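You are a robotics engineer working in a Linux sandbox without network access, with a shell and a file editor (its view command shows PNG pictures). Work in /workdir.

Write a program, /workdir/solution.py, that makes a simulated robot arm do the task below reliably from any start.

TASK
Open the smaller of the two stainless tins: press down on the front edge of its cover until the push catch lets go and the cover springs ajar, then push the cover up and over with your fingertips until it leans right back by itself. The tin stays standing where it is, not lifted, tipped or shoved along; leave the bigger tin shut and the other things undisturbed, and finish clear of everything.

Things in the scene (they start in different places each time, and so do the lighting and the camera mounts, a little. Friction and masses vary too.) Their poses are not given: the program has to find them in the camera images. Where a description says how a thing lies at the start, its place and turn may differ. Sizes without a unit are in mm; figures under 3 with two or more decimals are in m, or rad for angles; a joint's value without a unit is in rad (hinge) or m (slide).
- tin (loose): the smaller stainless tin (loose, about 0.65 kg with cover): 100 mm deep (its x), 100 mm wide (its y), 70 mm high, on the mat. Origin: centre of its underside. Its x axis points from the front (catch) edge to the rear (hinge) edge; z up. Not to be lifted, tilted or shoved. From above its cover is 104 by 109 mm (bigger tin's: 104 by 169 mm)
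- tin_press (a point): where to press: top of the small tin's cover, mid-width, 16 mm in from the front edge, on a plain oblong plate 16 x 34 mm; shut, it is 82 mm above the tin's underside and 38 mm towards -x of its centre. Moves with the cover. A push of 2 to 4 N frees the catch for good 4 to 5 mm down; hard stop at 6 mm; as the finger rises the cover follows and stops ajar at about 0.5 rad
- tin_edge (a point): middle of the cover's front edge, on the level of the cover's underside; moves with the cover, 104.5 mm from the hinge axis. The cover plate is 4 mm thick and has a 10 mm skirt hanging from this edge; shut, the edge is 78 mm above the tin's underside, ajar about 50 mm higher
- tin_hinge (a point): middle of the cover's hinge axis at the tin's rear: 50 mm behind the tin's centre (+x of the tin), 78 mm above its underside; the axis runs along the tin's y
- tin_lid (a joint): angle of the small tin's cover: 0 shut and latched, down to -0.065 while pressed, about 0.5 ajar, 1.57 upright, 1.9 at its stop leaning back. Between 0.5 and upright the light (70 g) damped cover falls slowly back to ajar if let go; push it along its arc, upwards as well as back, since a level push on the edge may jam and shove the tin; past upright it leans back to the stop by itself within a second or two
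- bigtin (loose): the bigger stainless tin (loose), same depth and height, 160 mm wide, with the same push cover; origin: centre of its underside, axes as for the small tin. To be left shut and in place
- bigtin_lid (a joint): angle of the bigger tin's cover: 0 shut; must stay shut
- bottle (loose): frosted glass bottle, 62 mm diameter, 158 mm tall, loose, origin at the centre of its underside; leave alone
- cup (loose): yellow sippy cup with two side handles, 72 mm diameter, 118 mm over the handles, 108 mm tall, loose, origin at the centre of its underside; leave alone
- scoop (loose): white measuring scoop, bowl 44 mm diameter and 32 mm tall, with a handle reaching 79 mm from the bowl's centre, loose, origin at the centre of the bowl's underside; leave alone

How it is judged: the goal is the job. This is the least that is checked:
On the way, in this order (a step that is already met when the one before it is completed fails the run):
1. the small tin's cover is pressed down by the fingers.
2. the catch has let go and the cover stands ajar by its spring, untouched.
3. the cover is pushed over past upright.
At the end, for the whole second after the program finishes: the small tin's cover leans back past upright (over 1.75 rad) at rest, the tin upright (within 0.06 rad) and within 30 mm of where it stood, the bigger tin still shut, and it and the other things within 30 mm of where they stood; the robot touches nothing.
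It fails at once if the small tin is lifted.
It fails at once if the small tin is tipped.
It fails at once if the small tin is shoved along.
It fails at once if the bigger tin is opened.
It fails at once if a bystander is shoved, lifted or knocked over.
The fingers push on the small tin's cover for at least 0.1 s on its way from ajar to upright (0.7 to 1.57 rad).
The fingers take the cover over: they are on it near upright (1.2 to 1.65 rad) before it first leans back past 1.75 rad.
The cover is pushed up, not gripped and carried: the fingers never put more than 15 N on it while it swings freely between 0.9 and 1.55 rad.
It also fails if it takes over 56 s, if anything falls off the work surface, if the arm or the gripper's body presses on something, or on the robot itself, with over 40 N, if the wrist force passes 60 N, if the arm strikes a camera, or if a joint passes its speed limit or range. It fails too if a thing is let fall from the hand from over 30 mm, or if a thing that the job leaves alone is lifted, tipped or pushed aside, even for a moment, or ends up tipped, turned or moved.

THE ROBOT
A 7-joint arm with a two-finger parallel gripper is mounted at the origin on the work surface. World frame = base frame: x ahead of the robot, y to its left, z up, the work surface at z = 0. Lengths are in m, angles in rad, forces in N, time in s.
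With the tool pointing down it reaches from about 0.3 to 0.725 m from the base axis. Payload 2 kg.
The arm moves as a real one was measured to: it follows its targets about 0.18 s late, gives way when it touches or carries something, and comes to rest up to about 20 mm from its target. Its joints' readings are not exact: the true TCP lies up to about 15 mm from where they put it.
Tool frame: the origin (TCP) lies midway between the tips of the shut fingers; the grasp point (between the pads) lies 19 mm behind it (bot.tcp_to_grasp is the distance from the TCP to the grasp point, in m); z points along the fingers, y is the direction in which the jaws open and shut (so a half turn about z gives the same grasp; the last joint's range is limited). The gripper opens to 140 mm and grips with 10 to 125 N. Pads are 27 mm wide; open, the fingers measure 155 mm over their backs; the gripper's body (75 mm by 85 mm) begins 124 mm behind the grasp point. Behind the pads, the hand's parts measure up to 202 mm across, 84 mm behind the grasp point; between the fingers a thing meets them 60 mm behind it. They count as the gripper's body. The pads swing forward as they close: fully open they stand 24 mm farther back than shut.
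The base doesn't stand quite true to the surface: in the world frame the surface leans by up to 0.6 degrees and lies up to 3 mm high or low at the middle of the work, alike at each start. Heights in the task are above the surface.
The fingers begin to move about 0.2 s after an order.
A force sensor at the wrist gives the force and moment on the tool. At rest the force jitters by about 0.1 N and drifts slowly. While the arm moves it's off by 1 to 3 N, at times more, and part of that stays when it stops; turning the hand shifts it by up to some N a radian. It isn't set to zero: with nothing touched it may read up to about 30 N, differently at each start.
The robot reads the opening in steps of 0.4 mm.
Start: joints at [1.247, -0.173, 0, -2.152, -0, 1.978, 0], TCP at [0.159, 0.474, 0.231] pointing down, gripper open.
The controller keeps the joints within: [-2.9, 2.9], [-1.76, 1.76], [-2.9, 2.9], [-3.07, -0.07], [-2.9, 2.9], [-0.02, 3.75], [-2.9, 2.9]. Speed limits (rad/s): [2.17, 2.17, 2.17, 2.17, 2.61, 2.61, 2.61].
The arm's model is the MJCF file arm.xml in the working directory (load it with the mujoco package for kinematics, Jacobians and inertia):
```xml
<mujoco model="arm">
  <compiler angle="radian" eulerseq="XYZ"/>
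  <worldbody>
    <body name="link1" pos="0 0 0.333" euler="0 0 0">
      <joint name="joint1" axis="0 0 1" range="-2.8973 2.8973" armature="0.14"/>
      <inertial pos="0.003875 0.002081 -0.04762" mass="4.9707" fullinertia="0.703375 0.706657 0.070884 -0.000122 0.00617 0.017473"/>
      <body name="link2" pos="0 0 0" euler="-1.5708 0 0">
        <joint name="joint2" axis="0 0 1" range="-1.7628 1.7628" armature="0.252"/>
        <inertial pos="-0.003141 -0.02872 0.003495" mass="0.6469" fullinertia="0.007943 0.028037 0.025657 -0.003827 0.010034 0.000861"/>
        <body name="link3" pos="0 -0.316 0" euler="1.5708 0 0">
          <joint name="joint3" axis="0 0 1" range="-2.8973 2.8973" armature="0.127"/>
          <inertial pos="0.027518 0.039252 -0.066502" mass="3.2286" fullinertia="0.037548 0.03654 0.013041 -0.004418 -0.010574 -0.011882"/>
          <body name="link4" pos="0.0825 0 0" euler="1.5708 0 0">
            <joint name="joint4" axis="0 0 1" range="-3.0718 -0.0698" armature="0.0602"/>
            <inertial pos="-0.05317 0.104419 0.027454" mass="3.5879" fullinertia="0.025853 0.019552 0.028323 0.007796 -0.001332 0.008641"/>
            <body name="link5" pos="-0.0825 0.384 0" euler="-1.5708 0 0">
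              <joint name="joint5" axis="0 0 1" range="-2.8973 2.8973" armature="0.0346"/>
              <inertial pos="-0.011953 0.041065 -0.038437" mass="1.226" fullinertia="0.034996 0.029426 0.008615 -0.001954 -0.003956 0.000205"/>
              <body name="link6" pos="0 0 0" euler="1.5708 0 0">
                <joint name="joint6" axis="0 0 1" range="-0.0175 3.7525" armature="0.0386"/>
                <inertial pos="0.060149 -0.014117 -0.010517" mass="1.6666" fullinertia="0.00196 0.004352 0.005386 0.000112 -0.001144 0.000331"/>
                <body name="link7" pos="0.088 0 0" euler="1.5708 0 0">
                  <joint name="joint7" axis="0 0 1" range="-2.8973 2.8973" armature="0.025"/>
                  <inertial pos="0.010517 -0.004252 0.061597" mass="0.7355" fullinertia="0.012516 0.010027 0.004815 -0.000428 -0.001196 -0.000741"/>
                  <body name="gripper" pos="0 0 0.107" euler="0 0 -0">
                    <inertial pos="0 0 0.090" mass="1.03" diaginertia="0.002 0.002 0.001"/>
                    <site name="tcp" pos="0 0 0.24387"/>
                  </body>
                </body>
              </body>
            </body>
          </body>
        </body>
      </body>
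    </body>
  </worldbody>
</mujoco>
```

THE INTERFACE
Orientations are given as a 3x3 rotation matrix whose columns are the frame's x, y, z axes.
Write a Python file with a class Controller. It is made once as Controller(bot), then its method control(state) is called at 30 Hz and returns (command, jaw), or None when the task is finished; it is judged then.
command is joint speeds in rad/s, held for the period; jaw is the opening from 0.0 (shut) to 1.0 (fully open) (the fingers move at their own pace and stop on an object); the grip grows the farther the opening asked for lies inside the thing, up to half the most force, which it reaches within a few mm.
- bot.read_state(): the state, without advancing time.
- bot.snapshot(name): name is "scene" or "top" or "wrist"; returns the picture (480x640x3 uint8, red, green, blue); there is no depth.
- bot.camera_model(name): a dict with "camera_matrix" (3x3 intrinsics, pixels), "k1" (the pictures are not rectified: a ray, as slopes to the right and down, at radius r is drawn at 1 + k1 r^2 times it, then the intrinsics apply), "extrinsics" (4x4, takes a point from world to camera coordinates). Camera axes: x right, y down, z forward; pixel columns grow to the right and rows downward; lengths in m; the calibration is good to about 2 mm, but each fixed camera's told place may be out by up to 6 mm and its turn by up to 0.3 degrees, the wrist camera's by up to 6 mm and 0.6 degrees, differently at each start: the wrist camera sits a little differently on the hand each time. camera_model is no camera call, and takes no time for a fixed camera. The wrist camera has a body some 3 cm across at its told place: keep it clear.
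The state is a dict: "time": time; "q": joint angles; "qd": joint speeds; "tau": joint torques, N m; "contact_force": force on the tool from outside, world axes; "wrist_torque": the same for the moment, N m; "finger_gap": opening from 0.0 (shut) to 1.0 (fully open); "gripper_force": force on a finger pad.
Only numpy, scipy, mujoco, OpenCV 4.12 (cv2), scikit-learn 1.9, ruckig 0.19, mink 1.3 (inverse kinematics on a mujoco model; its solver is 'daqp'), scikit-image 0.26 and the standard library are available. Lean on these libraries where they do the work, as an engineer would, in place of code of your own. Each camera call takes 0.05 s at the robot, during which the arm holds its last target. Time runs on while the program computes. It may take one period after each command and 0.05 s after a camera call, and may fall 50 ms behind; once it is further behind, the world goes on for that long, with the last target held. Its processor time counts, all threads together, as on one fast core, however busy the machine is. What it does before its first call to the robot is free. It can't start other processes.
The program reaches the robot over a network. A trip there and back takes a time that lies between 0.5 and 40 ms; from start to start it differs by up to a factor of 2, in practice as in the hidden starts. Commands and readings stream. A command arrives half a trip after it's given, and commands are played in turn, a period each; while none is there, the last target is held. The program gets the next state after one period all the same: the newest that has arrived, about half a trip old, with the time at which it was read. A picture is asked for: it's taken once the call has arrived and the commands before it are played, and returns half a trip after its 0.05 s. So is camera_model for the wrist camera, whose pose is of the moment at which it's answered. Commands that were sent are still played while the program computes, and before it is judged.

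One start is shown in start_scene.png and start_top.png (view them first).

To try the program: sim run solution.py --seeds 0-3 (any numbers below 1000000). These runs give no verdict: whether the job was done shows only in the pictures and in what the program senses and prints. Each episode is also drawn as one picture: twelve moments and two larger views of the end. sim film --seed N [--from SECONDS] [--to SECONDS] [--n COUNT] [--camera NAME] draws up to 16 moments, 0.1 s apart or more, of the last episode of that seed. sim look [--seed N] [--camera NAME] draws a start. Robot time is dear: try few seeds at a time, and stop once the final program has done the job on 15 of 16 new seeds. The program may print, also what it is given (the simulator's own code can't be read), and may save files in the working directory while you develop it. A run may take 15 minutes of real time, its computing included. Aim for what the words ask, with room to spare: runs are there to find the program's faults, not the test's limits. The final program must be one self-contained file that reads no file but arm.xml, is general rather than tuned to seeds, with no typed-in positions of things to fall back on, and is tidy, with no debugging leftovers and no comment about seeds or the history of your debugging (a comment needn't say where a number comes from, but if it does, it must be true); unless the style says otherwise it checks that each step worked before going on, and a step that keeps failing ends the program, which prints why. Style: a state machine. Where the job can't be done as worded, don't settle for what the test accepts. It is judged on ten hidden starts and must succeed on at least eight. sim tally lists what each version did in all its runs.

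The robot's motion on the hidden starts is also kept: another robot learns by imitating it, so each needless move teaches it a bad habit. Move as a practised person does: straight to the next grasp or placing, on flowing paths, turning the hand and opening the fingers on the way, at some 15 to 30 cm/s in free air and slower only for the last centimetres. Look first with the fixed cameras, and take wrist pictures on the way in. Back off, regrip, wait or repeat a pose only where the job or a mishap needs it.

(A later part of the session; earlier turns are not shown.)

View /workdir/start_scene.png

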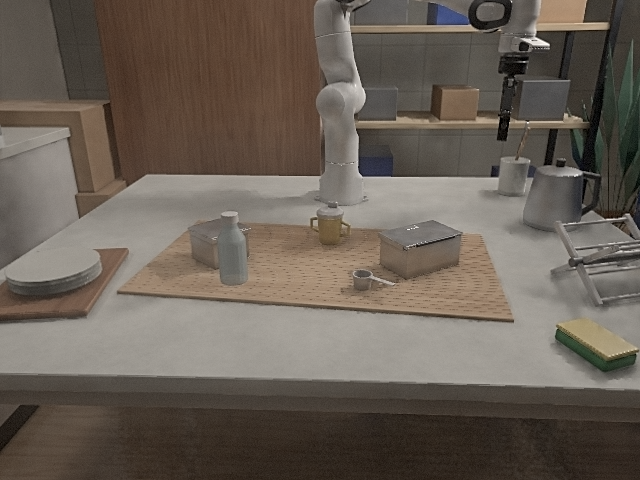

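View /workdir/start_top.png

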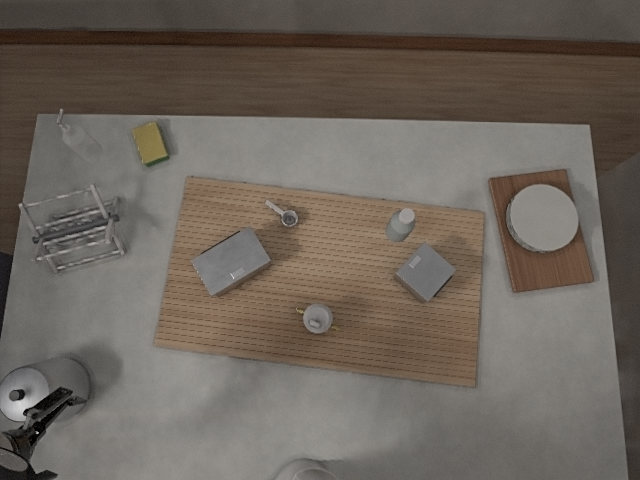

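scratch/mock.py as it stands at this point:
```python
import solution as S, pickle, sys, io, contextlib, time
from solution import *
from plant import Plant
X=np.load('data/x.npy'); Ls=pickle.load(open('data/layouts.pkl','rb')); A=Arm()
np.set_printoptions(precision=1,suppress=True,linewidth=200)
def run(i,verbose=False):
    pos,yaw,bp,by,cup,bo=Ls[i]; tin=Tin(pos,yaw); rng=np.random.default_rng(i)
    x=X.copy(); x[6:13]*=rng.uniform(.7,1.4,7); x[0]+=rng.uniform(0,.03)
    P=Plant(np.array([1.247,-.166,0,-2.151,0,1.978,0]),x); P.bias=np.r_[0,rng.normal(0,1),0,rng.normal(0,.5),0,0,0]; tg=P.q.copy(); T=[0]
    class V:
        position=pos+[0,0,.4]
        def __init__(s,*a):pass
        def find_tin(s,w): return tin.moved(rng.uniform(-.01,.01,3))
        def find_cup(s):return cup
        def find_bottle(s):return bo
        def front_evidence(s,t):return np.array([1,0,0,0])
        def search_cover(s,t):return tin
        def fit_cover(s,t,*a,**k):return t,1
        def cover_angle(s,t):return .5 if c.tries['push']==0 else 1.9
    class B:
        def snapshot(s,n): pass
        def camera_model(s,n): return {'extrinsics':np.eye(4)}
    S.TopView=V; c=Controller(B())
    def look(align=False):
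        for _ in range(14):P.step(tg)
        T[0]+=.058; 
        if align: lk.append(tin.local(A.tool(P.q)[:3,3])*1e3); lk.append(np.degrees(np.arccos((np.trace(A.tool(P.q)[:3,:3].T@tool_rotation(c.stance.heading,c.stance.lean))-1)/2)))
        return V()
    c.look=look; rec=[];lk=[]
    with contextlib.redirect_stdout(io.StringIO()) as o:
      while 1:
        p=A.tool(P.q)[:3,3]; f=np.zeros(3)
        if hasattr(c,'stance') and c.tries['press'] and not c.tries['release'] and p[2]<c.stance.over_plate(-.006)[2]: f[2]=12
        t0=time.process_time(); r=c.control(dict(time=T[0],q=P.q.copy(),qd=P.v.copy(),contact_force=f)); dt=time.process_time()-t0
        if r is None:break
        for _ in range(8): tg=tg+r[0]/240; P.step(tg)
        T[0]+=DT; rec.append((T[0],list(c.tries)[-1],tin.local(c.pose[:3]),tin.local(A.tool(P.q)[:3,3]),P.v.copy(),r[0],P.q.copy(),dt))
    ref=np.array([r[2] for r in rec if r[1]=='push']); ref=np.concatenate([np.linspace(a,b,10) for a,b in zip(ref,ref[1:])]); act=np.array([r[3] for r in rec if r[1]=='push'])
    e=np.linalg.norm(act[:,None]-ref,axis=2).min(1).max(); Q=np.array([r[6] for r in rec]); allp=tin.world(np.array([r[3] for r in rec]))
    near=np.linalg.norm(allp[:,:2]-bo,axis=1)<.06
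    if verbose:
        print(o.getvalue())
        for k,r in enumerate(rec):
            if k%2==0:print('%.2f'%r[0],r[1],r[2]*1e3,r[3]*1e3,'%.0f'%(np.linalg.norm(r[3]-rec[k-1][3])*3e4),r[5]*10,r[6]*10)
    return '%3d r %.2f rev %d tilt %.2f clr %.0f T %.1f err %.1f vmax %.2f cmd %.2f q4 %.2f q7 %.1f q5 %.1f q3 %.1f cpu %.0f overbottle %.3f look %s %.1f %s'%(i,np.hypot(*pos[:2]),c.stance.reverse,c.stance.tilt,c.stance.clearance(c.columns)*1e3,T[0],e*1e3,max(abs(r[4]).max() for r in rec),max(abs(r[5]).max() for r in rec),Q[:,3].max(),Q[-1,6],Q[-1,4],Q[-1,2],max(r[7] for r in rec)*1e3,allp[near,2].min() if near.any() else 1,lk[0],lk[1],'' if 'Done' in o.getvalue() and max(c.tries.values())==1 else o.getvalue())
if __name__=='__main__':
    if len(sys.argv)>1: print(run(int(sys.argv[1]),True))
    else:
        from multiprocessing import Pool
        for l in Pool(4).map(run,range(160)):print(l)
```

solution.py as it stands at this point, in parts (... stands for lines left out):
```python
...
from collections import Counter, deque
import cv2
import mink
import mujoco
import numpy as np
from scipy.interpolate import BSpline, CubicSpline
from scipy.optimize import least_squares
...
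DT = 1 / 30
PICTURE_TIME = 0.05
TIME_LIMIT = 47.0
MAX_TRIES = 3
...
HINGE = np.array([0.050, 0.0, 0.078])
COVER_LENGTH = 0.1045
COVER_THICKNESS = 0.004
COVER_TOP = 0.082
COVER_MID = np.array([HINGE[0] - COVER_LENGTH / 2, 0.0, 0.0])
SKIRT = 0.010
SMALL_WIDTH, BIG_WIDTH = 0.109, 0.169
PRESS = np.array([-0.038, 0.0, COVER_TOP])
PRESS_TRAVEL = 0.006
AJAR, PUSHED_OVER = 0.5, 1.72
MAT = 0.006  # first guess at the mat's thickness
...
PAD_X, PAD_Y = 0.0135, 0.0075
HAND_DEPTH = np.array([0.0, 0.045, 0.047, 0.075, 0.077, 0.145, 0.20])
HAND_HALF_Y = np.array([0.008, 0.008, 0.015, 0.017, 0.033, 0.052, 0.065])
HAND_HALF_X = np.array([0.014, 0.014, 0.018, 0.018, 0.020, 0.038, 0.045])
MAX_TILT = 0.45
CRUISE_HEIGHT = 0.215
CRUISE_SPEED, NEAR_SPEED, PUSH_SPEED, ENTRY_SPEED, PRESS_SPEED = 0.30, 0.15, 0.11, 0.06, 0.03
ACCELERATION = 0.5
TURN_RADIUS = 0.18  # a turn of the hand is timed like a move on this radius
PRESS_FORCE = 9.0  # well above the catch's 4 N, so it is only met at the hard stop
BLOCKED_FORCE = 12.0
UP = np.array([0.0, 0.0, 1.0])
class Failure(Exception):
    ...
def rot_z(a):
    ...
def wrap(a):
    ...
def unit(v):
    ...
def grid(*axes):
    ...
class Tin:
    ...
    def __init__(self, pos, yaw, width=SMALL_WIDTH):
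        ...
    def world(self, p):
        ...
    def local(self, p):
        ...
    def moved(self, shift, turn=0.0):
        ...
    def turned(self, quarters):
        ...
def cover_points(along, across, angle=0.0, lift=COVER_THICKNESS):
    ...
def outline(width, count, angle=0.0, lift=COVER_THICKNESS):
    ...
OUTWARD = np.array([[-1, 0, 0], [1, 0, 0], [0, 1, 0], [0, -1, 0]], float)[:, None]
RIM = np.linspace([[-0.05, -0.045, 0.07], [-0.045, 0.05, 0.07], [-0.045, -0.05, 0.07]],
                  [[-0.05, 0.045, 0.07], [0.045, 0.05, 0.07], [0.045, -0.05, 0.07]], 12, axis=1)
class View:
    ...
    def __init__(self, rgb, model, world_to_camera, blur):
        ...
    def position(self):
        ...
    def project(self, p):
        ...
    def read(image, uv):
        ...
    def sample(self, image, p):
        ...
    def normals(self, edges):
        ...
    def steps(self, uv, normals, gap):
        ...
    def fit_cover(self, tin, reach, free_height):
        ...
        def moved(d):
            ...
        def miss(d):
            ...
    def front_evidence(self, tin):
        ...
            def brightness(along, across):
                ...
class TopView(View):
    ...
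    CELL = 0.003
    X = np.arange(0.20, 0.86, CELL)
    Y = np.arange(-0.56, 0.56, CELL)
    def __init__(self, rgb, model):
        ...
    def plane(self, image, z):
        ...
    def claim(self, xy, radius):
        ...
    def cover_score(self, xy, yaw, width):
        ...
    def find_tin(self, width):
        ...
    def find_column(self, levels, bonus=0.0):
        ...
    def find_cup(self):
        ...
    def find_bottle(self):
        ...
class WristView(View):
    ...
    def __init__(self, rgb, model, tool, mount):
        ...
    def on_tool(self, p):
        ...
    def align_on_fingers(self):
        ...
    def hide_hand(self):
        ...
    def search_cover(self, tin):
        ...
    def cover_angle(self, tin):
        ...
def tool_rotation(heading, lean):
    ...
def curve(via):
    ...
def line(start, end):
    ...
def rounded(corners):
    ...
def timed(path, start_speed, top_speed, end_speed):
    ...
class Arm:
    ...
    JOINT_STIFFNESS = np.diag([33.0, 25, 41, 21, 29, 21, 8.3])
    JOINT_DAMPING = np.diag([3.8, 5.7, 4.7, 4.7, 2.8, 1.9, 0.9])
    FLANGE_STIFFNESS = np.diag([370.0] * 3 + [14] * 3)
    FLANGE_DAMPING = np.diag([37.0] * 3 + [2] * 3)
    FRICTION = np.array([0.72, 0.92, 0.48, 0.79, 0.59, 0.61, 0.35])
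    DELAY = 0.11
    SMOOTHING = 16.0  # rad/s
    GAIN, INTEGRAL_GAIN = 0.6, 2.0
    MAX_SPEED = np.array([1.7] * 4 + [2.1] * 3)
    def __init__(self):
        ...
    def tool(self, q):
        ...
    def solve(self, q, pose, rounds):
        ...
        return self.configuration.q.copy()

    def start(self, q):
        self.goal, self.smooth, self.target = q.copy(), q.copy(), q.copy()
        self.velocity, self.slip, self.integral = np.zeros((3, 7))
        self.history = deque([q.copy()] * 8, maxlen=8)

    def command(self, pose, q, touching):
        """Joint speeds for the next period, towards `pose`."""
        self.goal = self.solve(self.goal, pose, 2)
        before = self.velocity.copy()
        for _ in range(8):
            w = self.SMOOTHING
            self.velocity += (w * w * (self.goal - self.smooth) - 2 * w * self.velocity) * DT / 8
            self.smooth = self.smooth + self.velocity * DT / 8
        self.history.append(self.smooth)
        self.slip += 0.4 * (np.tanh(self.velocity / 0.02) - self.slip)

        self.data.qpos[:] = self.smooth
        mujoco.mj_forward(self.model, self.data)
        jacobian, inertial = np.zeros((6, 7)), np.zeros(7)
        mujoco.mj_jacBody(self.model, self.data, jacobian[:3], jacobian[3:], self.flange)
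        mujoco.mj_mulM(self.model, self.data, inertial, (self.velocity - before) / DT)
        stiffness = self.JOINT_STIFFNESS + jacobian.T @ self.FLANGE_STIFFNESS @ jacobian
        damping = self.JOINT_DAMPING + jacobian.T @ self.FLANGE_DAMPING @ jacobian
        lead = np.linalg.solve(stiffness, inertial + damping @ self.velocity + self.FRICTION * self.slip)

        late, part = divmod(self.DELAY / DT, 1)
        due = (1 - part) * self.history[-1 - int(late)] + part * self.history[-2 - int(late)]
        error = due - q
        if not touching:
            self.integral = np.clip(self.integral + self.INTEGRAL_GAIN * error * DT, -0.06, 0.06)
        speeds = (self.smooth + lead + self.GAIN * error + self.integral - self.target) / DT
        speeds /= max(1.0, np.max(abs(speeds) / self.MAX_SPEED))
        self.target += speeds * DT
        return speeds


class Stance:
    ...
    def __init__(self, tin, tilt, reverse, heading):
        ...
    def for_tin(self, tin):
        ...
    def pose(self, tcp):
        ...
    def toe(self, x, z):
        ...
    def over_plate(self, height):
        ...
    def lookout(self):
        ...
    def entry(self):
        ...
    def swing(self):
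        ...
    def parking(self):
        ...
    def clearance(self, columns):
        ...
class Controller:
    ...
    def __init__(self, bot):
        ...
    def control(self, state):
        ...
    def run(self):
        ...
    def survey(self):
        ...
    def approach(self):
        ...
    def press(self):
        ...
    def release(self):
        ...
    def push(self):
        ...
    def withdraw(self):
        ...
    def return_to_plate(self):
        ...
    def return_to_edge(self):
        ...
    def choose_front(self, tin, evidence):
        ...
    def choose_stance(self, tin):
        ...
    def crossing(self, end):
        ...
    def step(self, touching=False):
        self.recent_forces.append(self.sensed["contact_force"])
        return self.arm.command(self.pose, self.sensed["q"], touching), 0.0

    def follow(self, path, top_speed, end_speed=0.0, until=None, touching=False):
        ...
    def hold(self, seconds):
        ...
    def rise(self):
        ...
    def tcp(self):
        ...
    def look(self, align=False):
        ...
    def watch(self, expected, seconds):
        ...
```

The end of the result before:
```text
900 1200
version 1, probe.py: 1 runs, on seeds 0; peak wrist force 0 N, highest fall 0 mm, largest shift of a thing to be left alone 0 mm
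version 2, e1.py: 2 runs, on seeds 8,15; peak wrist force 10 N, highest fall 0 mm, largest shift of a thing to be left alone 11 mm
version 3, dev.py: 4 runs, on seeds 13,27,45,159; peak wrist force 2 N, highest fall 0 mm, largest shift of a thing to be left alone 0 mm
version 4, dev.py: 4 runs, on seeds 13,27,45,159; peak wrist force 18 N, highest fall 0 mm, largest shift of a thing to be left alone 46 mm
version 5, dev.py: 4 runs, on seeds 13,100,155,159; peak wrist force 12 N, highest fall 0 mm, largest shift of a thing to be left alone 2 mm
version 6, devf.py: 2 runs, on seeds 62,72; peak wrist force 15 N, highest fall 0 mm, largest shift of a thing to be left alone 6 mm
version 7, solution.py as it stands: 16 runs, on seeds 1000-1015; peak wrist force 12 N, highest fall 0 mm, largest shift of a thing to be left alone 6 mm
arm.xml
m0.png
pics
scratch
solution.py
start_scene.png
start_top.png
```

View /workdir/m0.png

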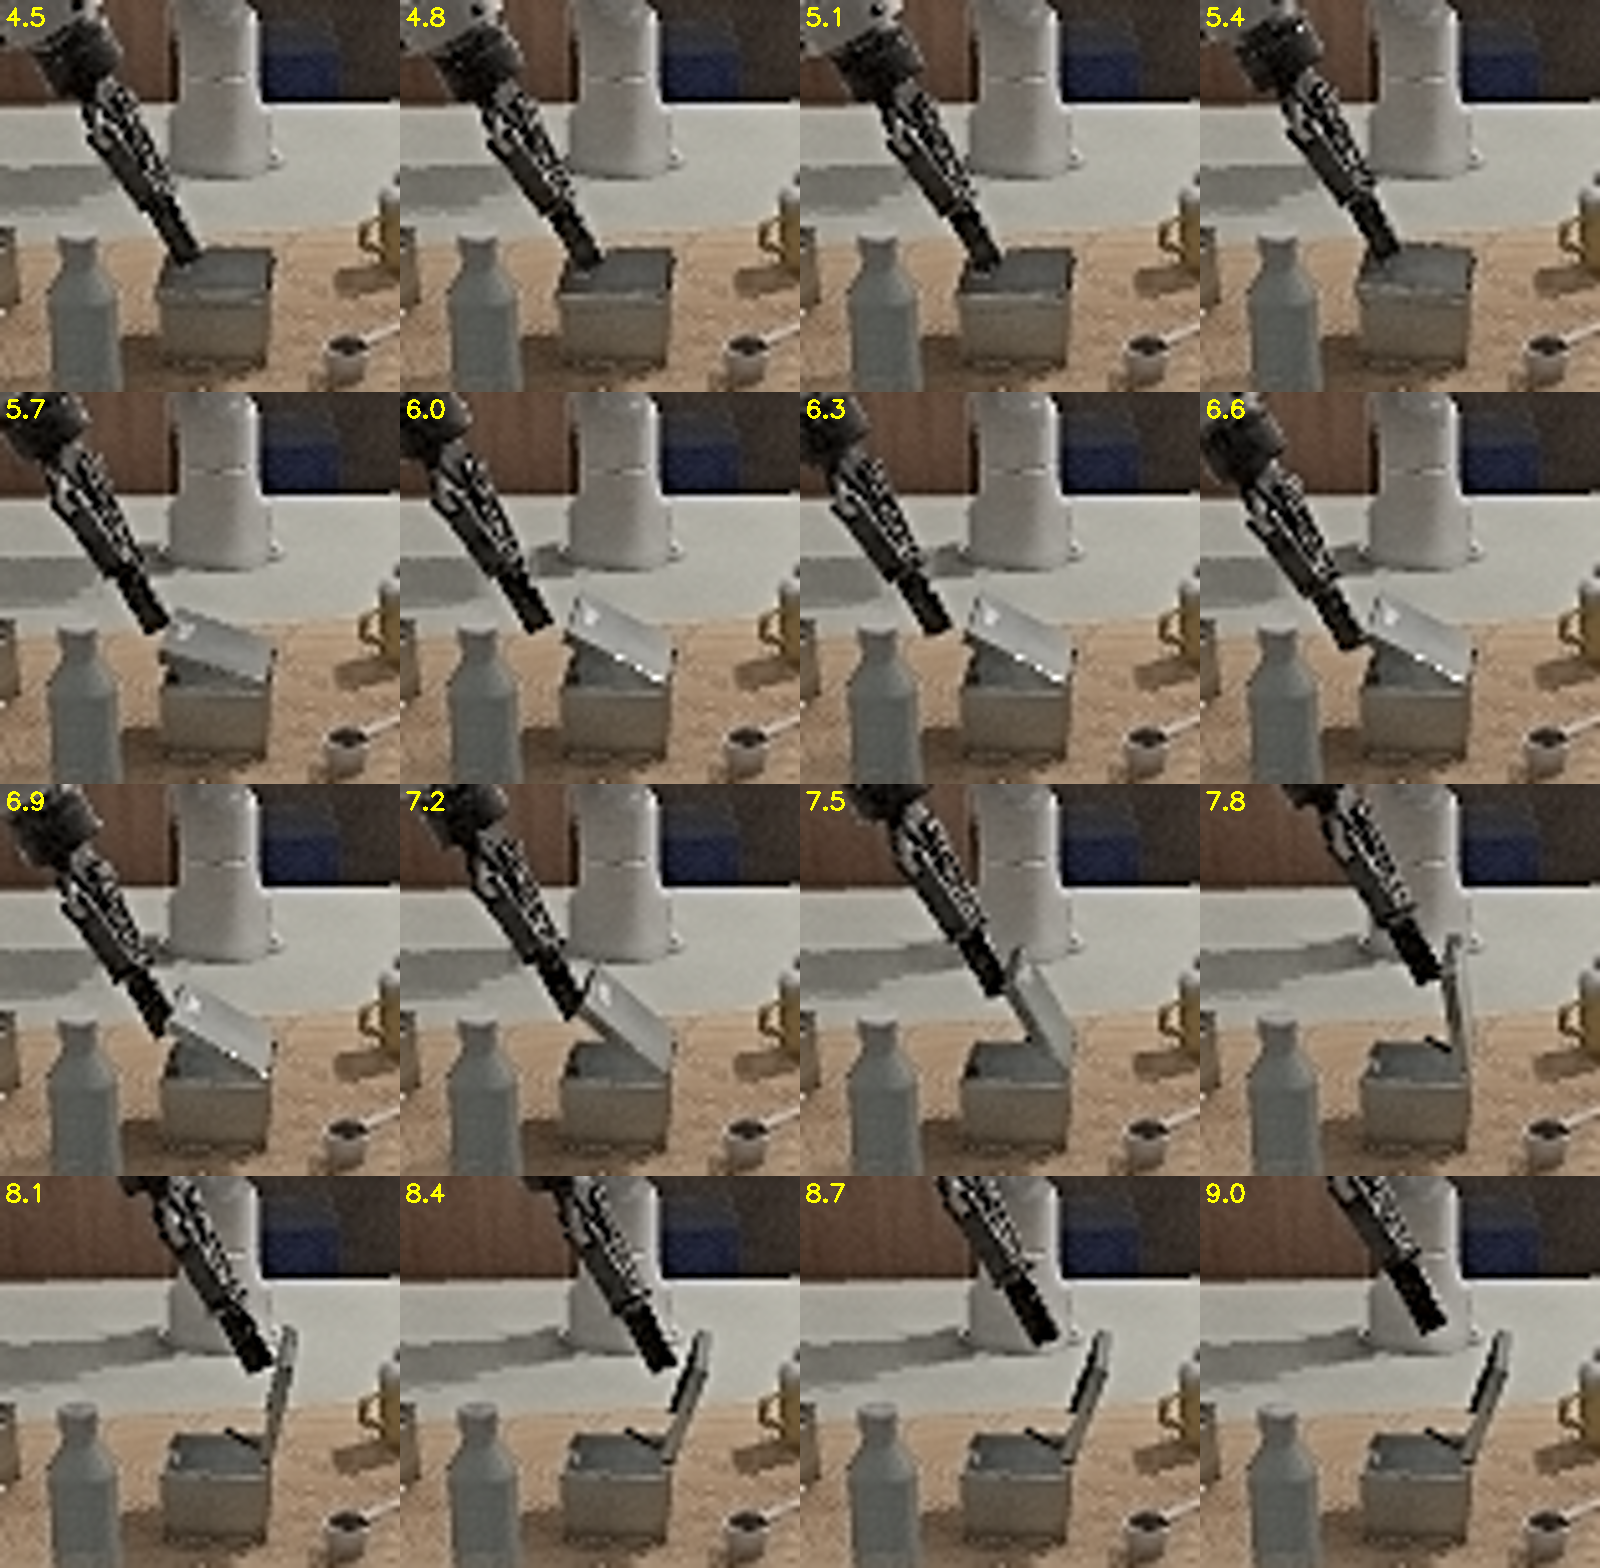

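```bash
cd /workdir; rm m0.png; for s in $(seq 1000 1015); do f=$(sim film --seed $s --from 0 --to 9.4 --n 2 --camera scene | cut -d' ' -f2); cp $f scratch/ba_$s.png; done; python - <<'E'
import cv2,numpy as np
o=[]
for s in range(1000,1016):
    im=cv2.imread(f'scratch/ba_{s}.png')
    if s==1000:print(im.shape)
    H,W=im.shape[:2]; 
    w=H*4//3; a,b=im[:,:w],im[:,w:2*w]
    a,b=[cv2.cvtColor(x,6)[int(.36*H):int(.68*H),int(.17*w):int(.83*w)] for x in(a,b)]
    d=cv2.resize(np.clip(128+3*(b.astype(float)-a),0,255).astype(np.uint8),(630,230),interpolation=cv2.INTER_CUBIC);cv2.putText(d,str(s),(5,20),0,.7,255,2);o.append(d)
o+=[o[0]*0]*2
cv2.imwrite('scratch/m0.png',np.vstack([np.hstack(o[i*3:i*3+3]) for i in range(6)]))
E
```

View /workdir/scratch/m0.png

```text
(450, 1200, 3)
```

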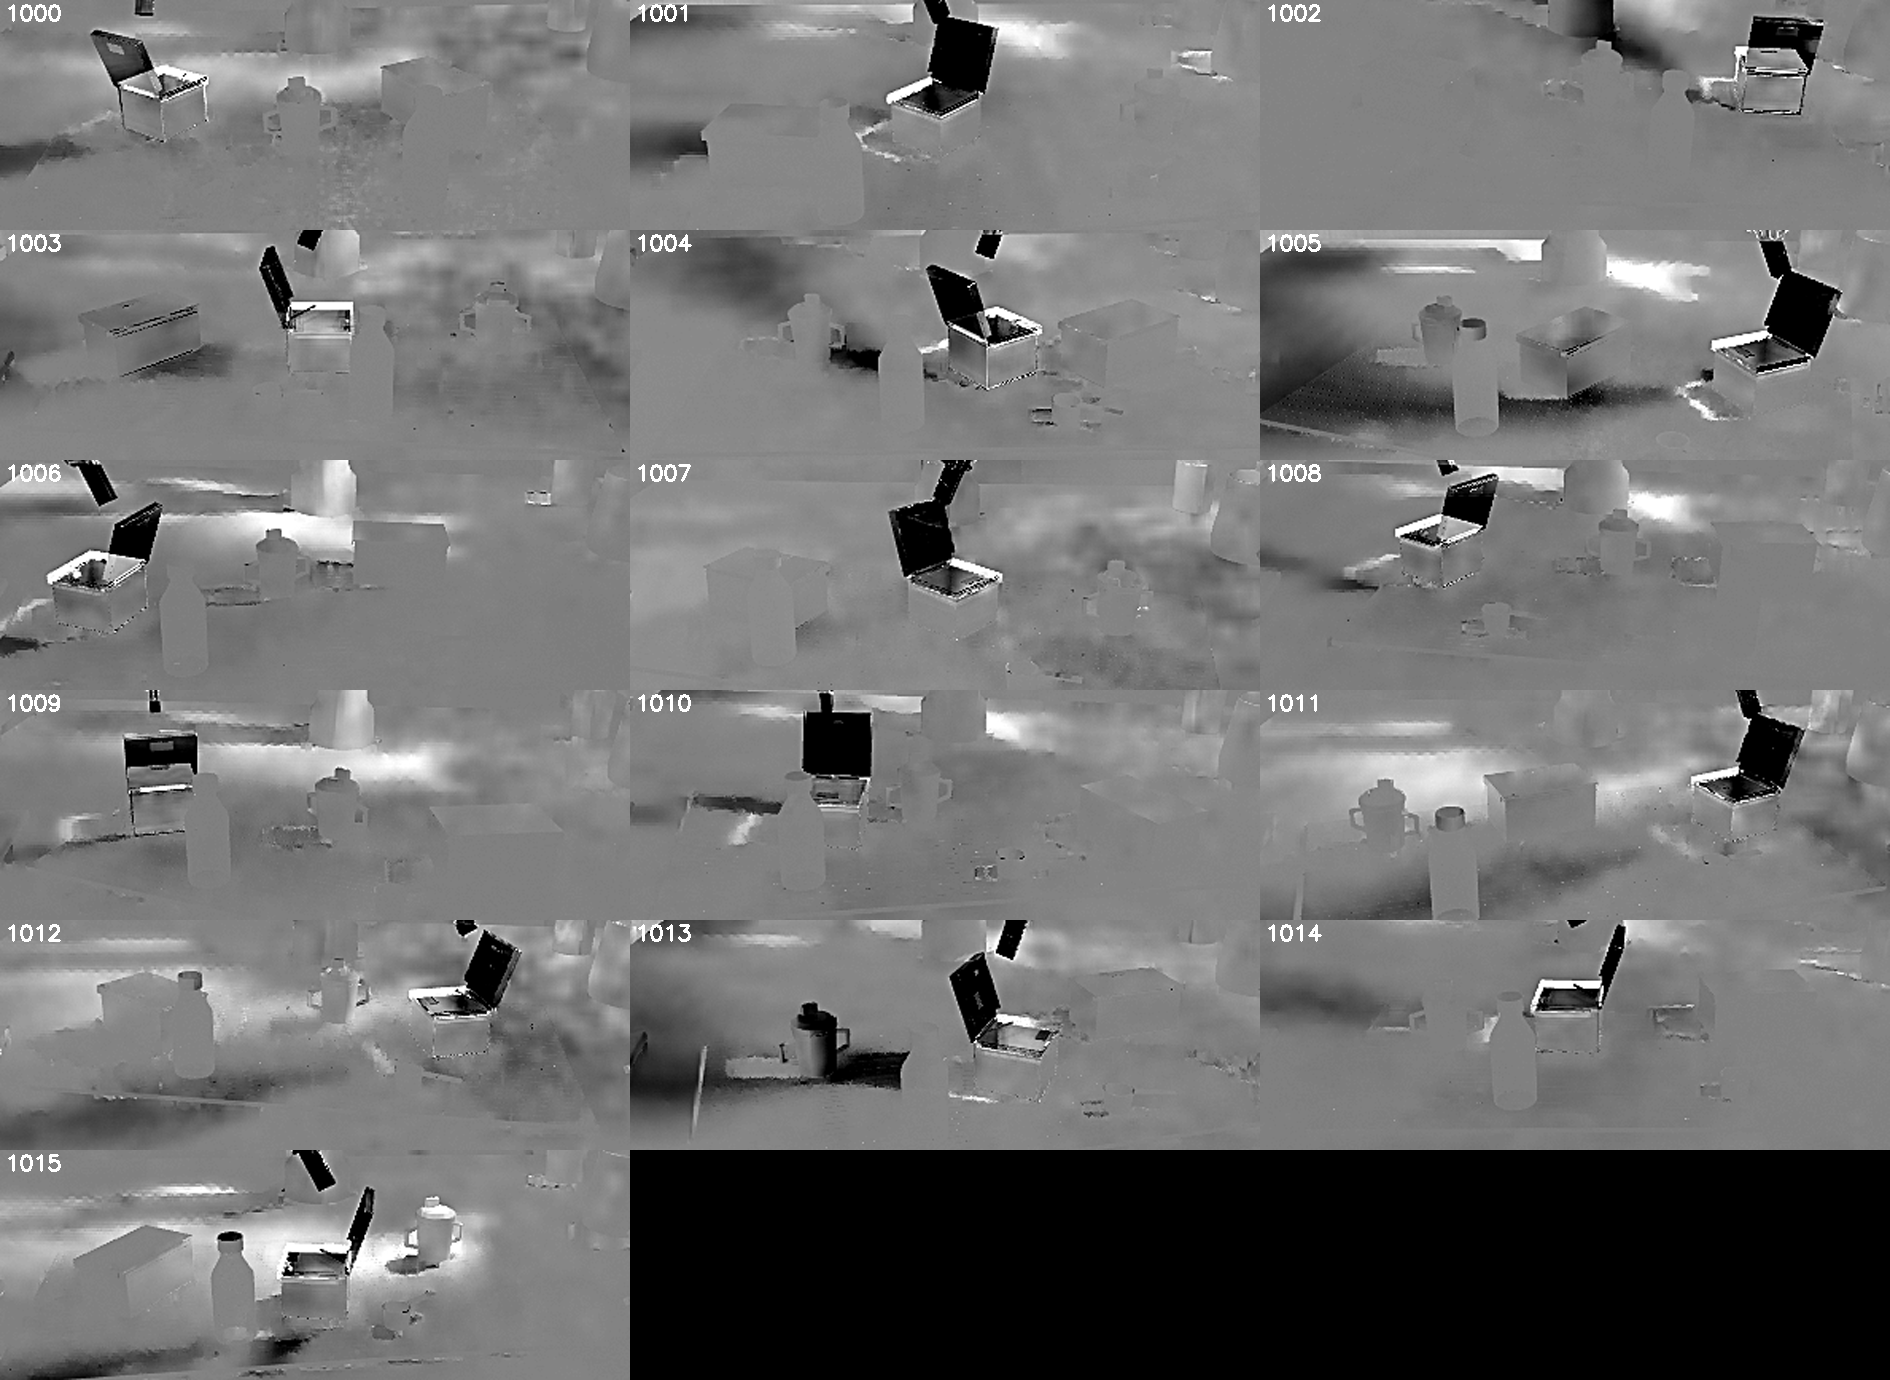

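```bash
cd /workdir; cat > scratch/when.py <<'E'
import cv2,numpy as np,subprocess,sys
def frames(s,t0,t1):
    f=subprocess.run(f'sim film --seed {s} --from {t0:.2f} --to {t1:.2f} --n 2 --camera scene',shell=True,capture_output=True,text=True).stdout.split()[1]
    im=cv2.imread(f);return im[:,:600],im[:,600:]
rows=[]
for s,x,y,ts in [(1000,165,205,[4.2,4.8,5.3,5.8,6.8,7.3,7.6,8.0,8.5,9.3]),(1009,165,205,[4.2,4.8,5.3,5.8,6.7,7.1,7.4,7.8,8.3,9.3]),(1002,425,205,[2.7,3.3,3.8,4.3,5.2,5.6,5.9,6.3,6.8,7.8])]:
    F=[g for k in range(0,10,2) for g in frames(s,ts[k],ts[k+1])]; r=[]
    for k in range(1,10):
        d=cv2.cvtColor(F[k],6).astype(float)-cv2.cvtColor(F[k-1],6)
        d=cv2.resize(np.clip(128+4*d[y-45:y+50,x-5:x+75],0,255).astype(np.uint8),(210,250),interpolation=cv2.INTER_CUBIC);cv2.putText(d,f'{ts[k-1]}-{ts[k]}',(5,245),0,.6,255,2);r.append(d)
    rows.append(np.hstack(r))
cv2.imwrite('scratch/m0.png',np.vstack(rows))
E
python scratch/when.py; cd scratch; cp ../arm.xml .; PYTHONPATH=.. python an.py 6 r_473 | sed -n '/r_473/,/r_4[589]/p' | awk 'NR<75'
```

```text
Traceback (most recent call last):
  File "/workdir/scratch/an.py", line 1, in <module>
    from solution import *
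  File "/workdir/solution.py", line 11, in <module>
    import cv2
ModuleNotFoundError: No module named 'cv2'
```

```bash
cd /workdir/scratch; PYTHONPATH=$PYTHONPATH:.. bash -c 'mkdir -p keep; cp m0.png keep/when.png; python an.py 6 r_473' | sed -n '/r_473/,/r_4[589]/p' | awk 'NR<80'
```

View /workdir/scratch/keep/when.png

```text
data/r_473_13.pkl tilt 0.15 True
  mount [ 3.9 -4.  -0.9] fit [11.9 -7.9  3.2] -0.023 share 1.00 [1.4 0.2 0.  0. ] press corr [-2.4  0.4  5.1]
  t 5.08 angle 0.52
  t 8.43 angle 1.88
   press t 2.59 [-2.  -1.3 -1.9] [0.2 1.5 4.2]
   release t 3.88 [-4.6 -0.3 -1.3] [ 2.5  2.  15.1]
   push t 5.08 [-0.2 -0.8 -0.8] [1.6 0.9 1.7]
   withdraw t 7.66 [-1.  -0.2 -1.3] [0.6 0.5 1.2]
2.36 approach [-41.1  35.5 174.1] [-51.3  89.6 195.6] [0.2 0.4 0.3] [-4.1  3.4 -0.2 -1.6  1.7  5.5 -4.1]
2.42 approach [-38.7  25.1 162.9] [-46.4  71.3 190.2] [ 0.4 -0.   1.1] [-3.8  1.6  0.4 -3.7  1.7  6.2 -3.9]
2.49 approach [-37.   18.  151.8] [-42.1  55.4 182.6] [ 0.5 -0.3  0.8] [-4.   1.8  1.7 -2.7  1.7  5.1 -3.5]
2.56 approach [-35.9  13.4 141.7] [-38.8  42.3 173.4] [-0.1 -0.9  0.3] [-3.8  1.7  2.1 -2.2  1.8  4.6 -3.1]
2.67 press [-32.7  10.2 132.7] [-34.9  26.1 155.9] [-0.4 -1.  -0.1] [-0.1  1.3  1.8  1.3  0.4 -0.4  1.5]
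2.74 press [-29.7   7.1 123.5] [-34.9  20.4 146.6] [-0.4 -1.2 -0.9] [-3.4  4.6  1.7 -0.2  2.4  5.  -2.5]
2.81 press [-26.9   4.3 114.2] [-34.4  17.4 139.6] [-0.9 -0.8 -0.7] [-3.3  4.9  1.7 -0.5  2.6  5.6 -2.8]
2.88 press [-24.5   1.9 104.9] [-31.8  16.1 134.5] [-0.3  0.2  0.6] [-3.   3.8  1.7 -1.   2.2  4.9 -2.5]
2.94 press [-23.    0.4  97.5] [-27.9  14.4 129.4] [-0.2  0.8  0.9] [-2.5  1.8  1.7 -1.4  1.6  3.3 -1.8]
3.01 press [-22.4  -0.3  92.1] [-24.3  11.3 122.5] [-0.1  0.6  0.3] [-1.9  1.   1.7 -1.1  1.2  2.  -1.1]
3.08 press [-22.2  -0.4  88.9] [-22.5   7.3 113.9] [ 0.4 -0.1  0. ] [-1.6  0.4  1.8 -0.5  1.   1.  -0.6]
3.14 press [-22.2  -0.4  86.9] [-22.7   3.5 104.9] [-0.3 -0.4 -0.8] [-1.3  1.5  1.9  0.2  1.   1.2 -0.5]
3.21 press [-22.2  -0.4  84.9] [-23.7   0.8  97. ] [ 0.2 -0.9 -0.8] [-1.3  1.3  1.8  0.1  1.   1.2 -0.5]
3.27 press [-22.2  -0.4  82.9] [-24.2  -0.3  91.4] [-0.3 -0.7 -0.8] [-1.4  0.9  1.5 -0.2  0.9  1.1 -0.7]
3.34 press [-22.2  -0.4  80.9] [-23.7  -0.2  87.9] [-0.6 -0.4 -0.4] [-1.4  0.7  1.3 -0.3  0.7  1.  -0.8]
3.41 press [-22.2  -0.4  78.9] [-22.4   0.8  85.8] [-0.3 -0.1 -0.1] [-1.3  0.7  1.1 -0.4  0.7  1.  -0.7]
3.48 press [-22.2  -0.4  76.9] [-21.3   1.7  84.2] [-0.6  0.1  0.2] [-1.2  0.7  1.  -0.4  0.6  1.  -0.6]
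3.54 press [-22.2  -0.4  74.9] [-21.    1.8  82.9] [-1.2  0.4  3.3] [-0.9  0.8  1.  -0.3  0.7  1.2 -0.5]
3.61 press [-22.2  -0.4  72.9] [-21.1   1.7  82.3] [-1.4  0.9  4.2] [-0.8  1.   1.  -0.3  0.4  1.3 -0.3]
3.67 press [-22.2  -0.4  70.9] [-21.1   1.7  81.9] [-1.5  0.9  4.6] [-0.7  1.1  0.9 -0.2  0.4  1.2 -0.3]
3.74 press [-22.2  -0.4  68.9] [-21.1   1.6  81.1] [-1.3  0.7  4.6] [-0.7  1.   0.8 -0.1  0.4  1.  -0.3]
3.81 press [-22.2  -0.4  66.9] [-21.2   1.7  79.6] [-1.6  0.7  5.1] [-0.7  0.9  0.7 -0.1  0.5  0.8 -0.4]
3.88 release [-22.2  -0.4  66.2] [-21.    1.6  78. ] [-5.3  1.6 14.9] [-0.7 -2.8  0.7 -0.4  0.3 -1.4 -0.1]
3.94 release [-22.2  -0.4  68.4] [-19.9   1.1  78.4] [-2.8  0.9  8.9] [-0.7 -3.4  0.6  0.5 -0.3 -5.2  0.6]
4.01 release [-22.2  -0.4  72.9] [-19.6   0.9  78.4] [-2.8  1.   8.9] [-0.6 -3.4  0.6  1.1 -1.4 -5.5  2. ]
4.08 release [-22.2  -0.4  79.6] [-19.5   0.8  78.5] [-2.5  1.2  7.2] [-0.6 -3.2  0.6  1.3 -2.2 -4.7  2.7]
4.14 release [-22.2  -0.4  88.5] [-19.4   0.7  79. ] [-0.4  0.2  0.8] [-0.6 -3.6  0.5  1.7 -1.7 -5.3  2.1]
4.21 release [-22.2  -0.4  98.6] [-20.    0.8  79.7] [ 0.3 -0.2 -0.4] [-0.5 -2.5  0.5  2.2 -1.1 -5.   1.3]
4.28 release [-22.2  -0.4 108.6] [-21.2   1.2  82.3] [ 0.2 -0.3 -1.3] [-0.4 -2.4  0.4  2.2 -0.7 -4.5  0.8]
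4.34 release [-23.1  -0.4 118.5] [-22.4   1.6  88. ] [-0.3  0.1 -1.4] [-0.6 -5.1  0.2 -0.3 -0.5 -4.1  0.3]
4.41 release [-27.7  -0.4 126.8] [-22.6   1.5  96.7] [-0.2 -0.6 -0.6] [-0.8 -7.  -0.3 -3.5 -0.2 -3.  -1.1]
4.47 release [-35.7  -0.3 132.8] [-22.5   1.  107.4] [ 0.8 -0.2  0.4] [-0.6 -7.2 -0.9 -6.4  0.3 -0.5 -3.5]
4.54 release [-45.   -0.3 136.4] [-23.8   0.6 118.1] [ 1.7 -0.4  0.9] [-0.5 -5.  -1.1 -4.1 -0.  -1.  -2.3]
4.61 release [-54.8  -0.2 138.5] [-28.3   0.4 127.4] [ 0.8 -0.1  0.5] [-0.6 -4.6 -0.8 -3.5 -0.2 -1.2 -1.7]
4.67 release [-63.7  -0.1 139.5] [-35.3   0.4 134.3] [ 0.3 -0.3  0.8] [-0.6 -1.8 -0.5 -1.4 -0.1 -1.1 -1.4]
4.74 release [-70.4  -0.1 139.9] [-44.3   0.7 138.2] [0.1 0.4 0.7] [-0.6 -0.8 -0.2 -0.3  0.1 -1.1 -0.9]
4.81 release [-74.8  -0.  140. ] [-54.    1.3 139.8] [-0.6 -0.   1. ] [-0.6 -0.3  0.2  0.2  0.4 -0.9 -0.6]
4.88 release [-77.  -0. 140.] [-62.7   1.8 140.1] [-0.7 -0.3  0.7] [-0.7  0.6  0.8  0.8  0.9 -0.6 -0.4]
4.94 release [-77.3   0.  140. ] [-69.4   2.2 140. ] [-0.6 -0.5 -0.2] [-0.8  0.4  1.   0.6  1.2 -0.2 -0.4]
5.01 release [-77.3   0.  140. ] [-73.6   2.2 140.2] [-1.  -0.3 -0.2] [-0.7 -1.1  0.6 -0.7  0.8  0.2 -0.3]
5.08 push [-77.4   0.  139.4] [-75.4   2.  140.5] [-0.4 -0.   0.2] [-0.5  0.6  0.4 -1.2  0.6  2.6 -0.2]
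5.19 push [-77.5   0.  137.5] [-75.9   1.1 141. ] [ 0.  -0.3  0.2] [-0.3  3.2  0.3 -0.8  0.5  4.3 -0.5]
5.26 push [-77.8  -0.  133.1] [-76.1   0.8 140.9] [ 0.1 -0.2  0.3] [-0.2  3.3  0.2 -1.   0.6  3.8 -0.7]
5.33 push [-78.2  -0.  126.5] [-77.    0.8 140.1] [ 0.3 -0.1  1. ] [-0.   3.   0.  -1.4  0.7  4.3 -0.9]
5.39 push [-78.4  -0.  119.4] [-78.4   1.1 137.7] [-0.3 -0.   1.5] [ 0.2  1.8 -0.1 -1.2  0.8  3.6 -0.7]
5.46 push [-78.3   0.  112.8] [-78.8   1.  133.2] [-0.1 -0.1  1.1] [ 0.2  1.7 -0.  -0.8  0.6  2.8 -0.4]
5.53 push [-77.9   0.  106.7] [-78.4   0.9 126.9] [-0.2  0.3  0.5] [ 0.3  2.   0.  -0.5  0.4  2.4 -0.1]
5.59 push [-76.8   0.  101.1] [-77.9   0.9 119.7] [-0.5  0.5 -0.3] [ 0.3  2.3  0.1 -0.1  0.4  2.4  0.1]
5.66 push [-75.    0.   96.1] [-77.6   0.9 112.8] [-0.5 -0.2 -0.4] [0.5 2.6 0.2 0.3 0.4 2.4 0.3]
5.72 push [-72.2   0.   91.9] [-77.    0.9 106.6] [-0.1  0.5 -0.1] [0.6 2.9 0.3 1.1 0.3 1.9 0.9]
5.79 push [-68.6   0.   89. ] [-75.7   0.7 101.4] [-0.7 -0.1  0.1] [0.6 3.1 0.4 2.8 0.1 0.4 1.7]
5.86 push [-64.5   0.   87.9] [-73.6   0.5  97. ] [-0.3  0.   0.3] [ 0.4  1.3  0.3  1.8 -0.1 -0.1  1.9]
5.92 push [-60.5   0.   88.5] [-71.1   0.5  93.1] [-0.6  0.2 -0.2] [ 0.3  0.7  0.2  1.6 -0.3 -0.6  1.4]
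5.99 push [-57.    0.   90.3] [-68.5   0.6  90.5] [-0.2 -0.  -0.9] [ 0.2  0.3  0.1  1.6 -0.5 -1.7  1.1]
6.06 push [-54.1   0.   93. ] [-65.3   0.5  89.8] [-0.4 -0.  -0.9] [ 0.  -0.4  0.1  1.8 -0.8 -3.9  1.1]
6.12 push [-52.    0.   96.3] [-61.5  -0.2  90.8] [ 0.3 -0.2 -0.4] [ 0.  -0.2  0.1  1.3 -0.9 -2.4  1. ]
6.19 push [-50.3   0.   99.9] [-57.1  -1.3  93. ] [ 0.5 -0.2 -0.2] [ 0.  -0.9  0.1  0.9 -0.8 -2.4  0.7]
6.26 push [-48.8   0.  103.7] [-53.8  -1.9  95.6] [ 0.5 -0.3  0.1] [ 0.1 -2.2  0.1  0.4 -0.6 -2.3  0.6]
6.33 push [-47.2   0.  107.9] [-52.9  -1.5  97.8] [-0.5 -0.4 -0.3] [ 0.2 -1.1  0.1  1.3 -0.5 -1.7  0.6]
6.39 push [-45.1  -0.  112.5] [-52.2  -1.1 100.2] [-0.7 -0.1 -0.7] [ 0.3 -0.1  0.1  2.1 -0.4 -1.8  0.7]
6.46 push [-42.3   0.  117.3] [-50.8  -0.9 103.1] [-0.6 -0.1 -0.2] [ 0.4  0.7  0.1  2.7 -0.3 -2.   0.8]
6.53 push [-38.7   0.  122.4] [-48.9  -0.9 106.8] [-0.6 -0.5 -0.3] [ 0.5  2.1  0.1  3.6 -0.3 -2.   0.9]
6.59 push [-34.4   0.  127.9] [-46.2  -0.7 111.4] [-0.7 -0.4 -0.6] [ 0.5  2.8  0.2  4.2 -0.3 -2.1  0.8]
6.66 push [-29.6   0.  133.5] [-42.7  -0.4 116.6] [-1.  -0.9 -0.3] [ 0.4  1.8  0.2  3.5 -0.3 -2.1  0.8]
6.72 push [-24.6  -0.  138.8] [-38.8   0.2 122.3] [-0.2 -0.4 -0.2] [ 0.3  1.9  0.2  3.4 -0.2 -1.9  0.7]
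6.79 push [-19.2  -0.  143.6] [-34.4   0.8 128.3] [-0.4 -0.4 -0.2] [ 0.3  2.3  0.2  3.6 -0.2 -1.6  0.7]
6.86 push [-13.2  -0.  147.8] [-29.7   1.3 134. ] [-0.2 -0.1  0.1] [ 0.3  2.3  0.2  3.6 -0.1 -1.5  0.7]
6.92 push [ -6.8  -0.  151.4] [-24.6   1.5 139. ] [-0.6  0.2  0.3] [ 0.4  2.2  0.2  3.6 -0.1 -1.4  0.8]
6.99 push [ -0.2   0.  154.4] [-19.1   1.6 143.2] [-0.7 -0.3  0.4] [ 0.4  2.2  0.2  3.5 -0.2 -1.2  0.8]
7.06 push [  6.7   0.  156.9] [-13.4   1.7 146.8] [-0.7 -0.   0.7] [ 0.5  2.3  0.2  3.5 -0.2 -1.   0.9]
7.12 push [ 13.7   0.  159. ] [ -7.3   1.5 150.1] [-0.8  0.3  0.7] [ 0.5  2.4  0.2  3.4 -0.2 -0.9  0.9]
```

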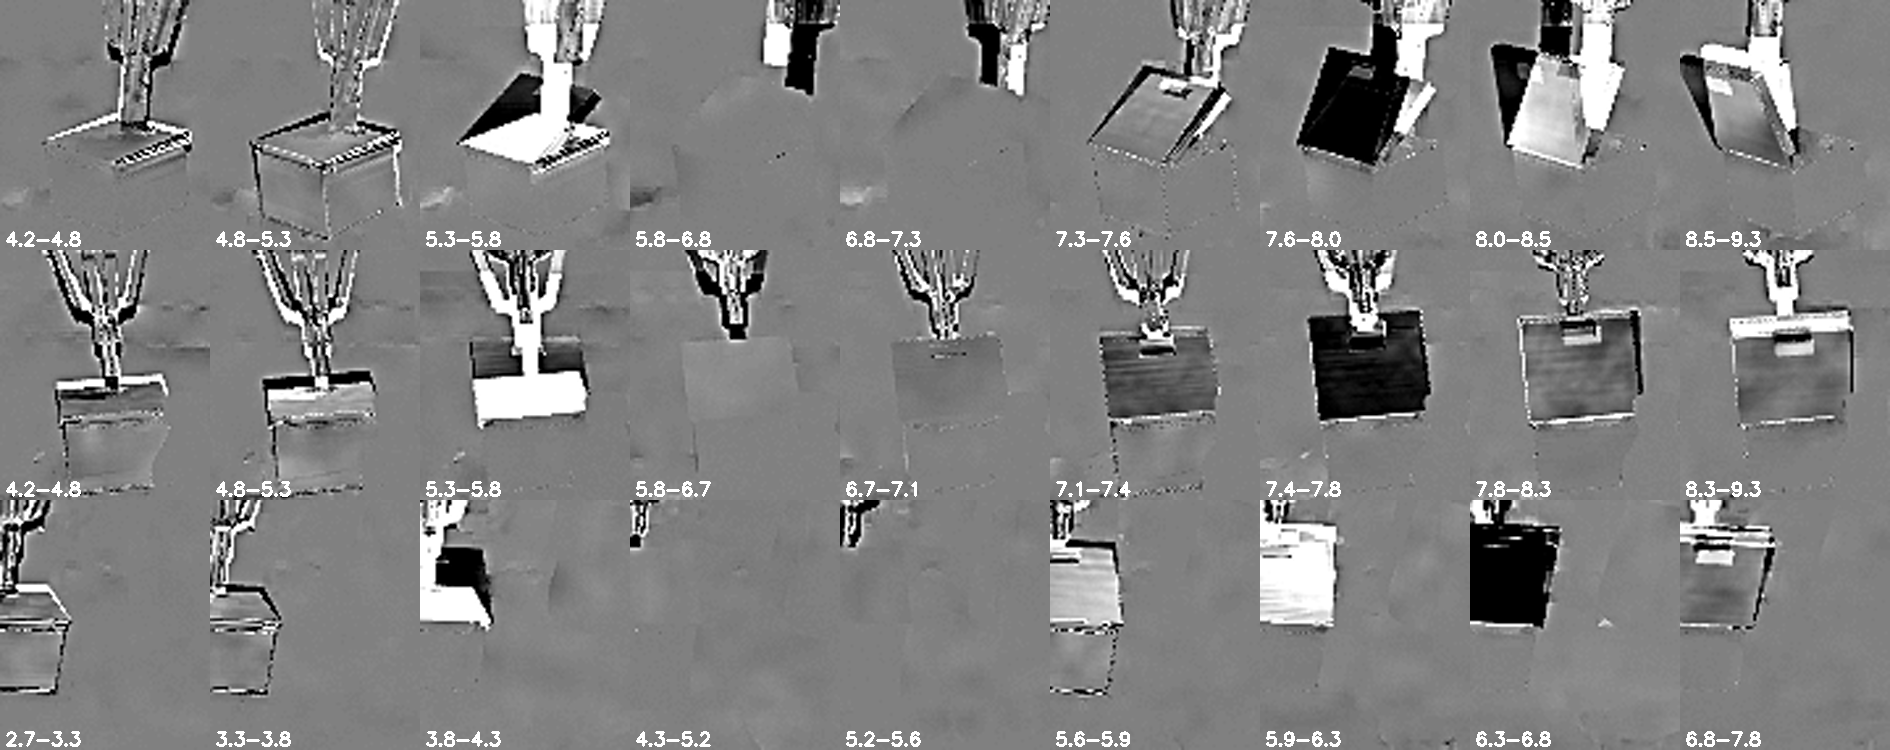

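```bash
cd /workdir; cat > scratch/slant.py <<'E'
import sys;sys.path.insert(0,'.')
from solution import *
import pickle,glob
np.set_printoptions(precision=2,suppress=True,linewidth=200)
A=Arm();m,D=A.model,A.data
for f in sorted(glob.glob(sys.argv[1])):
    d=pickle.load(open(f,'rb'));L=d['log'];F=np.array([l[0]['contact_force'] for l in L]);R=rot_z(L[-1][3][1])
    k=max(i for i in range(1,len(L)) if L[i][4].get('release',0)>L[i-1][4].get('release',0));F=(F-np.median(F[k-26:k-18],0))@R
    D.qpos[:]=L[k][0]['q'];mujoco.mj_forward(m,D);J=np.zeros((6,7));mujoco.mj_jacBody(m,D,J[:3],J[3:],A.flange);K=A.JOINT_STIFFNESS+J.T@A.FLANGE_STIFFNESS@J
    Jp=np.zeros((3,7));mujoco.mj_jacSite(m,D,Jp,None,0);w=np.linalg.solve(Jp@np.linalg.solve(K,Jp.T),UP)@R
    P=np.array([A.tool(l[0]['q'])[:3,3] for l in L])@R*1e3
    print(f[-16:],d['rev'],'model',w[:2]/w[2],'plateau',F[k-5:k-1].mean(0),'stop',F[k:k+5].mean(0),'tip travel',(P[k+8]-P[k-9])[:2])
E
python scratch/slant.py 'scratch/data/r_*'
```

```text
ta/r_457_298.pkl False model [-0.21  0.25] plateau [-0.77  1.25  4.59] stop [-1.6   2.43  9.86] tip travel [ 0.27 -0.87]
ata/r_473_13.pkl True model [-0.41  0.09] plateau [-1.55  1.27  5.23] stop [-3.62  1.53 11.1 ] tip travel [ 1.6  -0.99]
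ta/r_481_306.pkl True model [-0.25 -0.25] plateau [-1.61 -2.09  5.29] stop [-3.   -3.54 10.97] tip travel [0.33 1.02]
ata/r_491_43.pkl True model [-0.41 -0.01] plateau [-1.9   0.53  4.79] stop [-3.74  0.33 10.69] tip travel [ 1.23 -0.24]
ta/r_514_-78.pkl True model [-0.49  0.05] plateau [-3.36  0.1   8.92] stop [-4.33  0.21 13.07] tip travel [ 5.56 -0.74]
a/r_560_-335.pkl False model [ 0.12 -0.04] plateau [ 2.14 -0.7  10.9 ] stop [ 2.83 -0.74 14.8 ] tip travel [-0.11  0.08]
a/r_565_-202.pkl False model [-0.15 -0.2 ] plateau [-0.86 -1.54  5.06] stop [-1.42 -3.38 11.34] tip travel [-0.07  0.68]
a/r_609_-204.pkl False model [0.1  0.02] plateau [0.85 0.26 4.83] stop [ 2.03  0.68 10.42] tip travel [-0.24 -0.09]
```

```bash
cd /workdir; cp solution.py scratch/solution_v7.py; python - <<'E'
s=open('solution.py').read()
s=s.replace('''    def command(self, pose, q, touching):
        """Joint speeds for the next period, towards `pose`."""
''','''    def plumb(self, stiffness, strain):
        """The change of target that turns the force of a downward strain straight down.

        The arm gives way at a slant, so a plain downward push would drag the tin along."""
        jacobian = np.zeros((3, 7))
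        mujoco.mj_jacSite(self.model, self.data, jacobian, None, self.model.site("tcp").id)
        give = np.linalg.solve(stiffness, jacobian.T)
        compliance = jacobian @ give
        sideways = min(jacobian[2] @ strain, 0) * (compliance[:, 2] / compliance[2, 2] - UP)
        return give @ np.linalg.solve(compliance, sideways)

    def command(self, pose, q, qd, touching):
        """Joint speeds for the next period, towards `pose`."""
''')
s=s.replace('''        if not touching:
            self.integral''','''        if touching:
            lead += self.plumb(stiffness, self.smooth + self.GAIN * error - (q + self.DELAY * qd))
        else:
            self.integral''').replace('self.sensed["q"], touching)','self.sensed["q"], self.sensed["qd"], touching)')
open('solution.py','w').write(s)
m=open('scratch/mock.py').read()
m=m.replace("import solution as S,","import sys;sys.path.insert(0,'..')\nimport solution as S,")
m=m.replace("""        if hasattr(c,'stance') and c.tries['press'] and not c.tries['release'] and p[2]<c.stance.over_plate(-.006)[2]: f[2]=12
""","""        f=C['f'].copy()
""").replace("for _ in range(8): tg=tg+r[0]/240; P.step(tg)","for _ in range(8): tg=tg+r[0]/240; contact(); P.step(tg)")
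m=m.replace("    c.look=look;","""    C=dict(f=np.zeros(3),a=None,slide=np.zeros(2),mx=0,z=None,lat=0); b0=P.bias.copy()
    def contact():
        P.bias=b0; C['f']=np.zeros(3)
        if not c.tries['press'] or c.tries['push']: return
        if C['z'] is None: C['z']=c.stance.over_plate(0)[2]+rng.uniform(-.003,.006)
        d=A.data; d.qpos[:]=P.q; mujoco.mj_forward(A.model,d); J=np.zeros((3,7)); mujoco.mj_jacSite(A.model,d,J,None,0); p=d.site_xpos[0].copy(); v=J@P.v; z=C['z']-p[2]
        if z<=0: C['a']=None; return
        n=min(z*4000,4.3 if not c.tries['release'] else .8)+(max((z-.0055)*15000-60*v[2],0) if z>.0055 else 0)
        if C['a'] is None: C['a']=p[:2].copy()
        t=4000*(C['a']-p[:2]); lim=min(n,.22*(n+6.4)); k=np.linalg.norm(t)
        if k>lim:
            mv=-t*(1-lim/k)/4000; C['a']+=mv; t*=lim/k
            if lim<n: C['slide']+=mv; C['mx']=max(C['mx'],np.linalg.norm(C['slide']))
        C['f']=np.r_[t,n]; P.bias=b0+J.T@C['f']
    if OFF: c.arm.plumb=lambda *a:0
    c.look=look;""").replace("    return '%3d r","    if not verbose: return C['mx']*1e3,max(abs(r[5]).max() for r in rec),max(c.tries.values())\n    return '%3d r")
m=m[:m.index("if __name__")]+"""
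from multiprocessing import Pool
for OFF in (1,0):
    R=np.array(Pool(4).map(run,range(0,160,2))); print(OFF,'slide pct',np.percentile(R[:,0],[50,75,90,100]),R[:,1:].max(0))
"""
m=m.replace("from multiprocessing import Pool","import multiprocessing;Pool=multiprocessing.get_context('fork').Pool")
open('scratch/mock2.py','w').write(m)
E
cd scratch; OMP_NUM_THREADS=1 python mock2.py
```

```text
1 slide pct [0.1 0.8 2.7 4.8] [1.7 1. ]
0 slide pct [0.  0.  0.4 2. ] [1.7 1. ]
```

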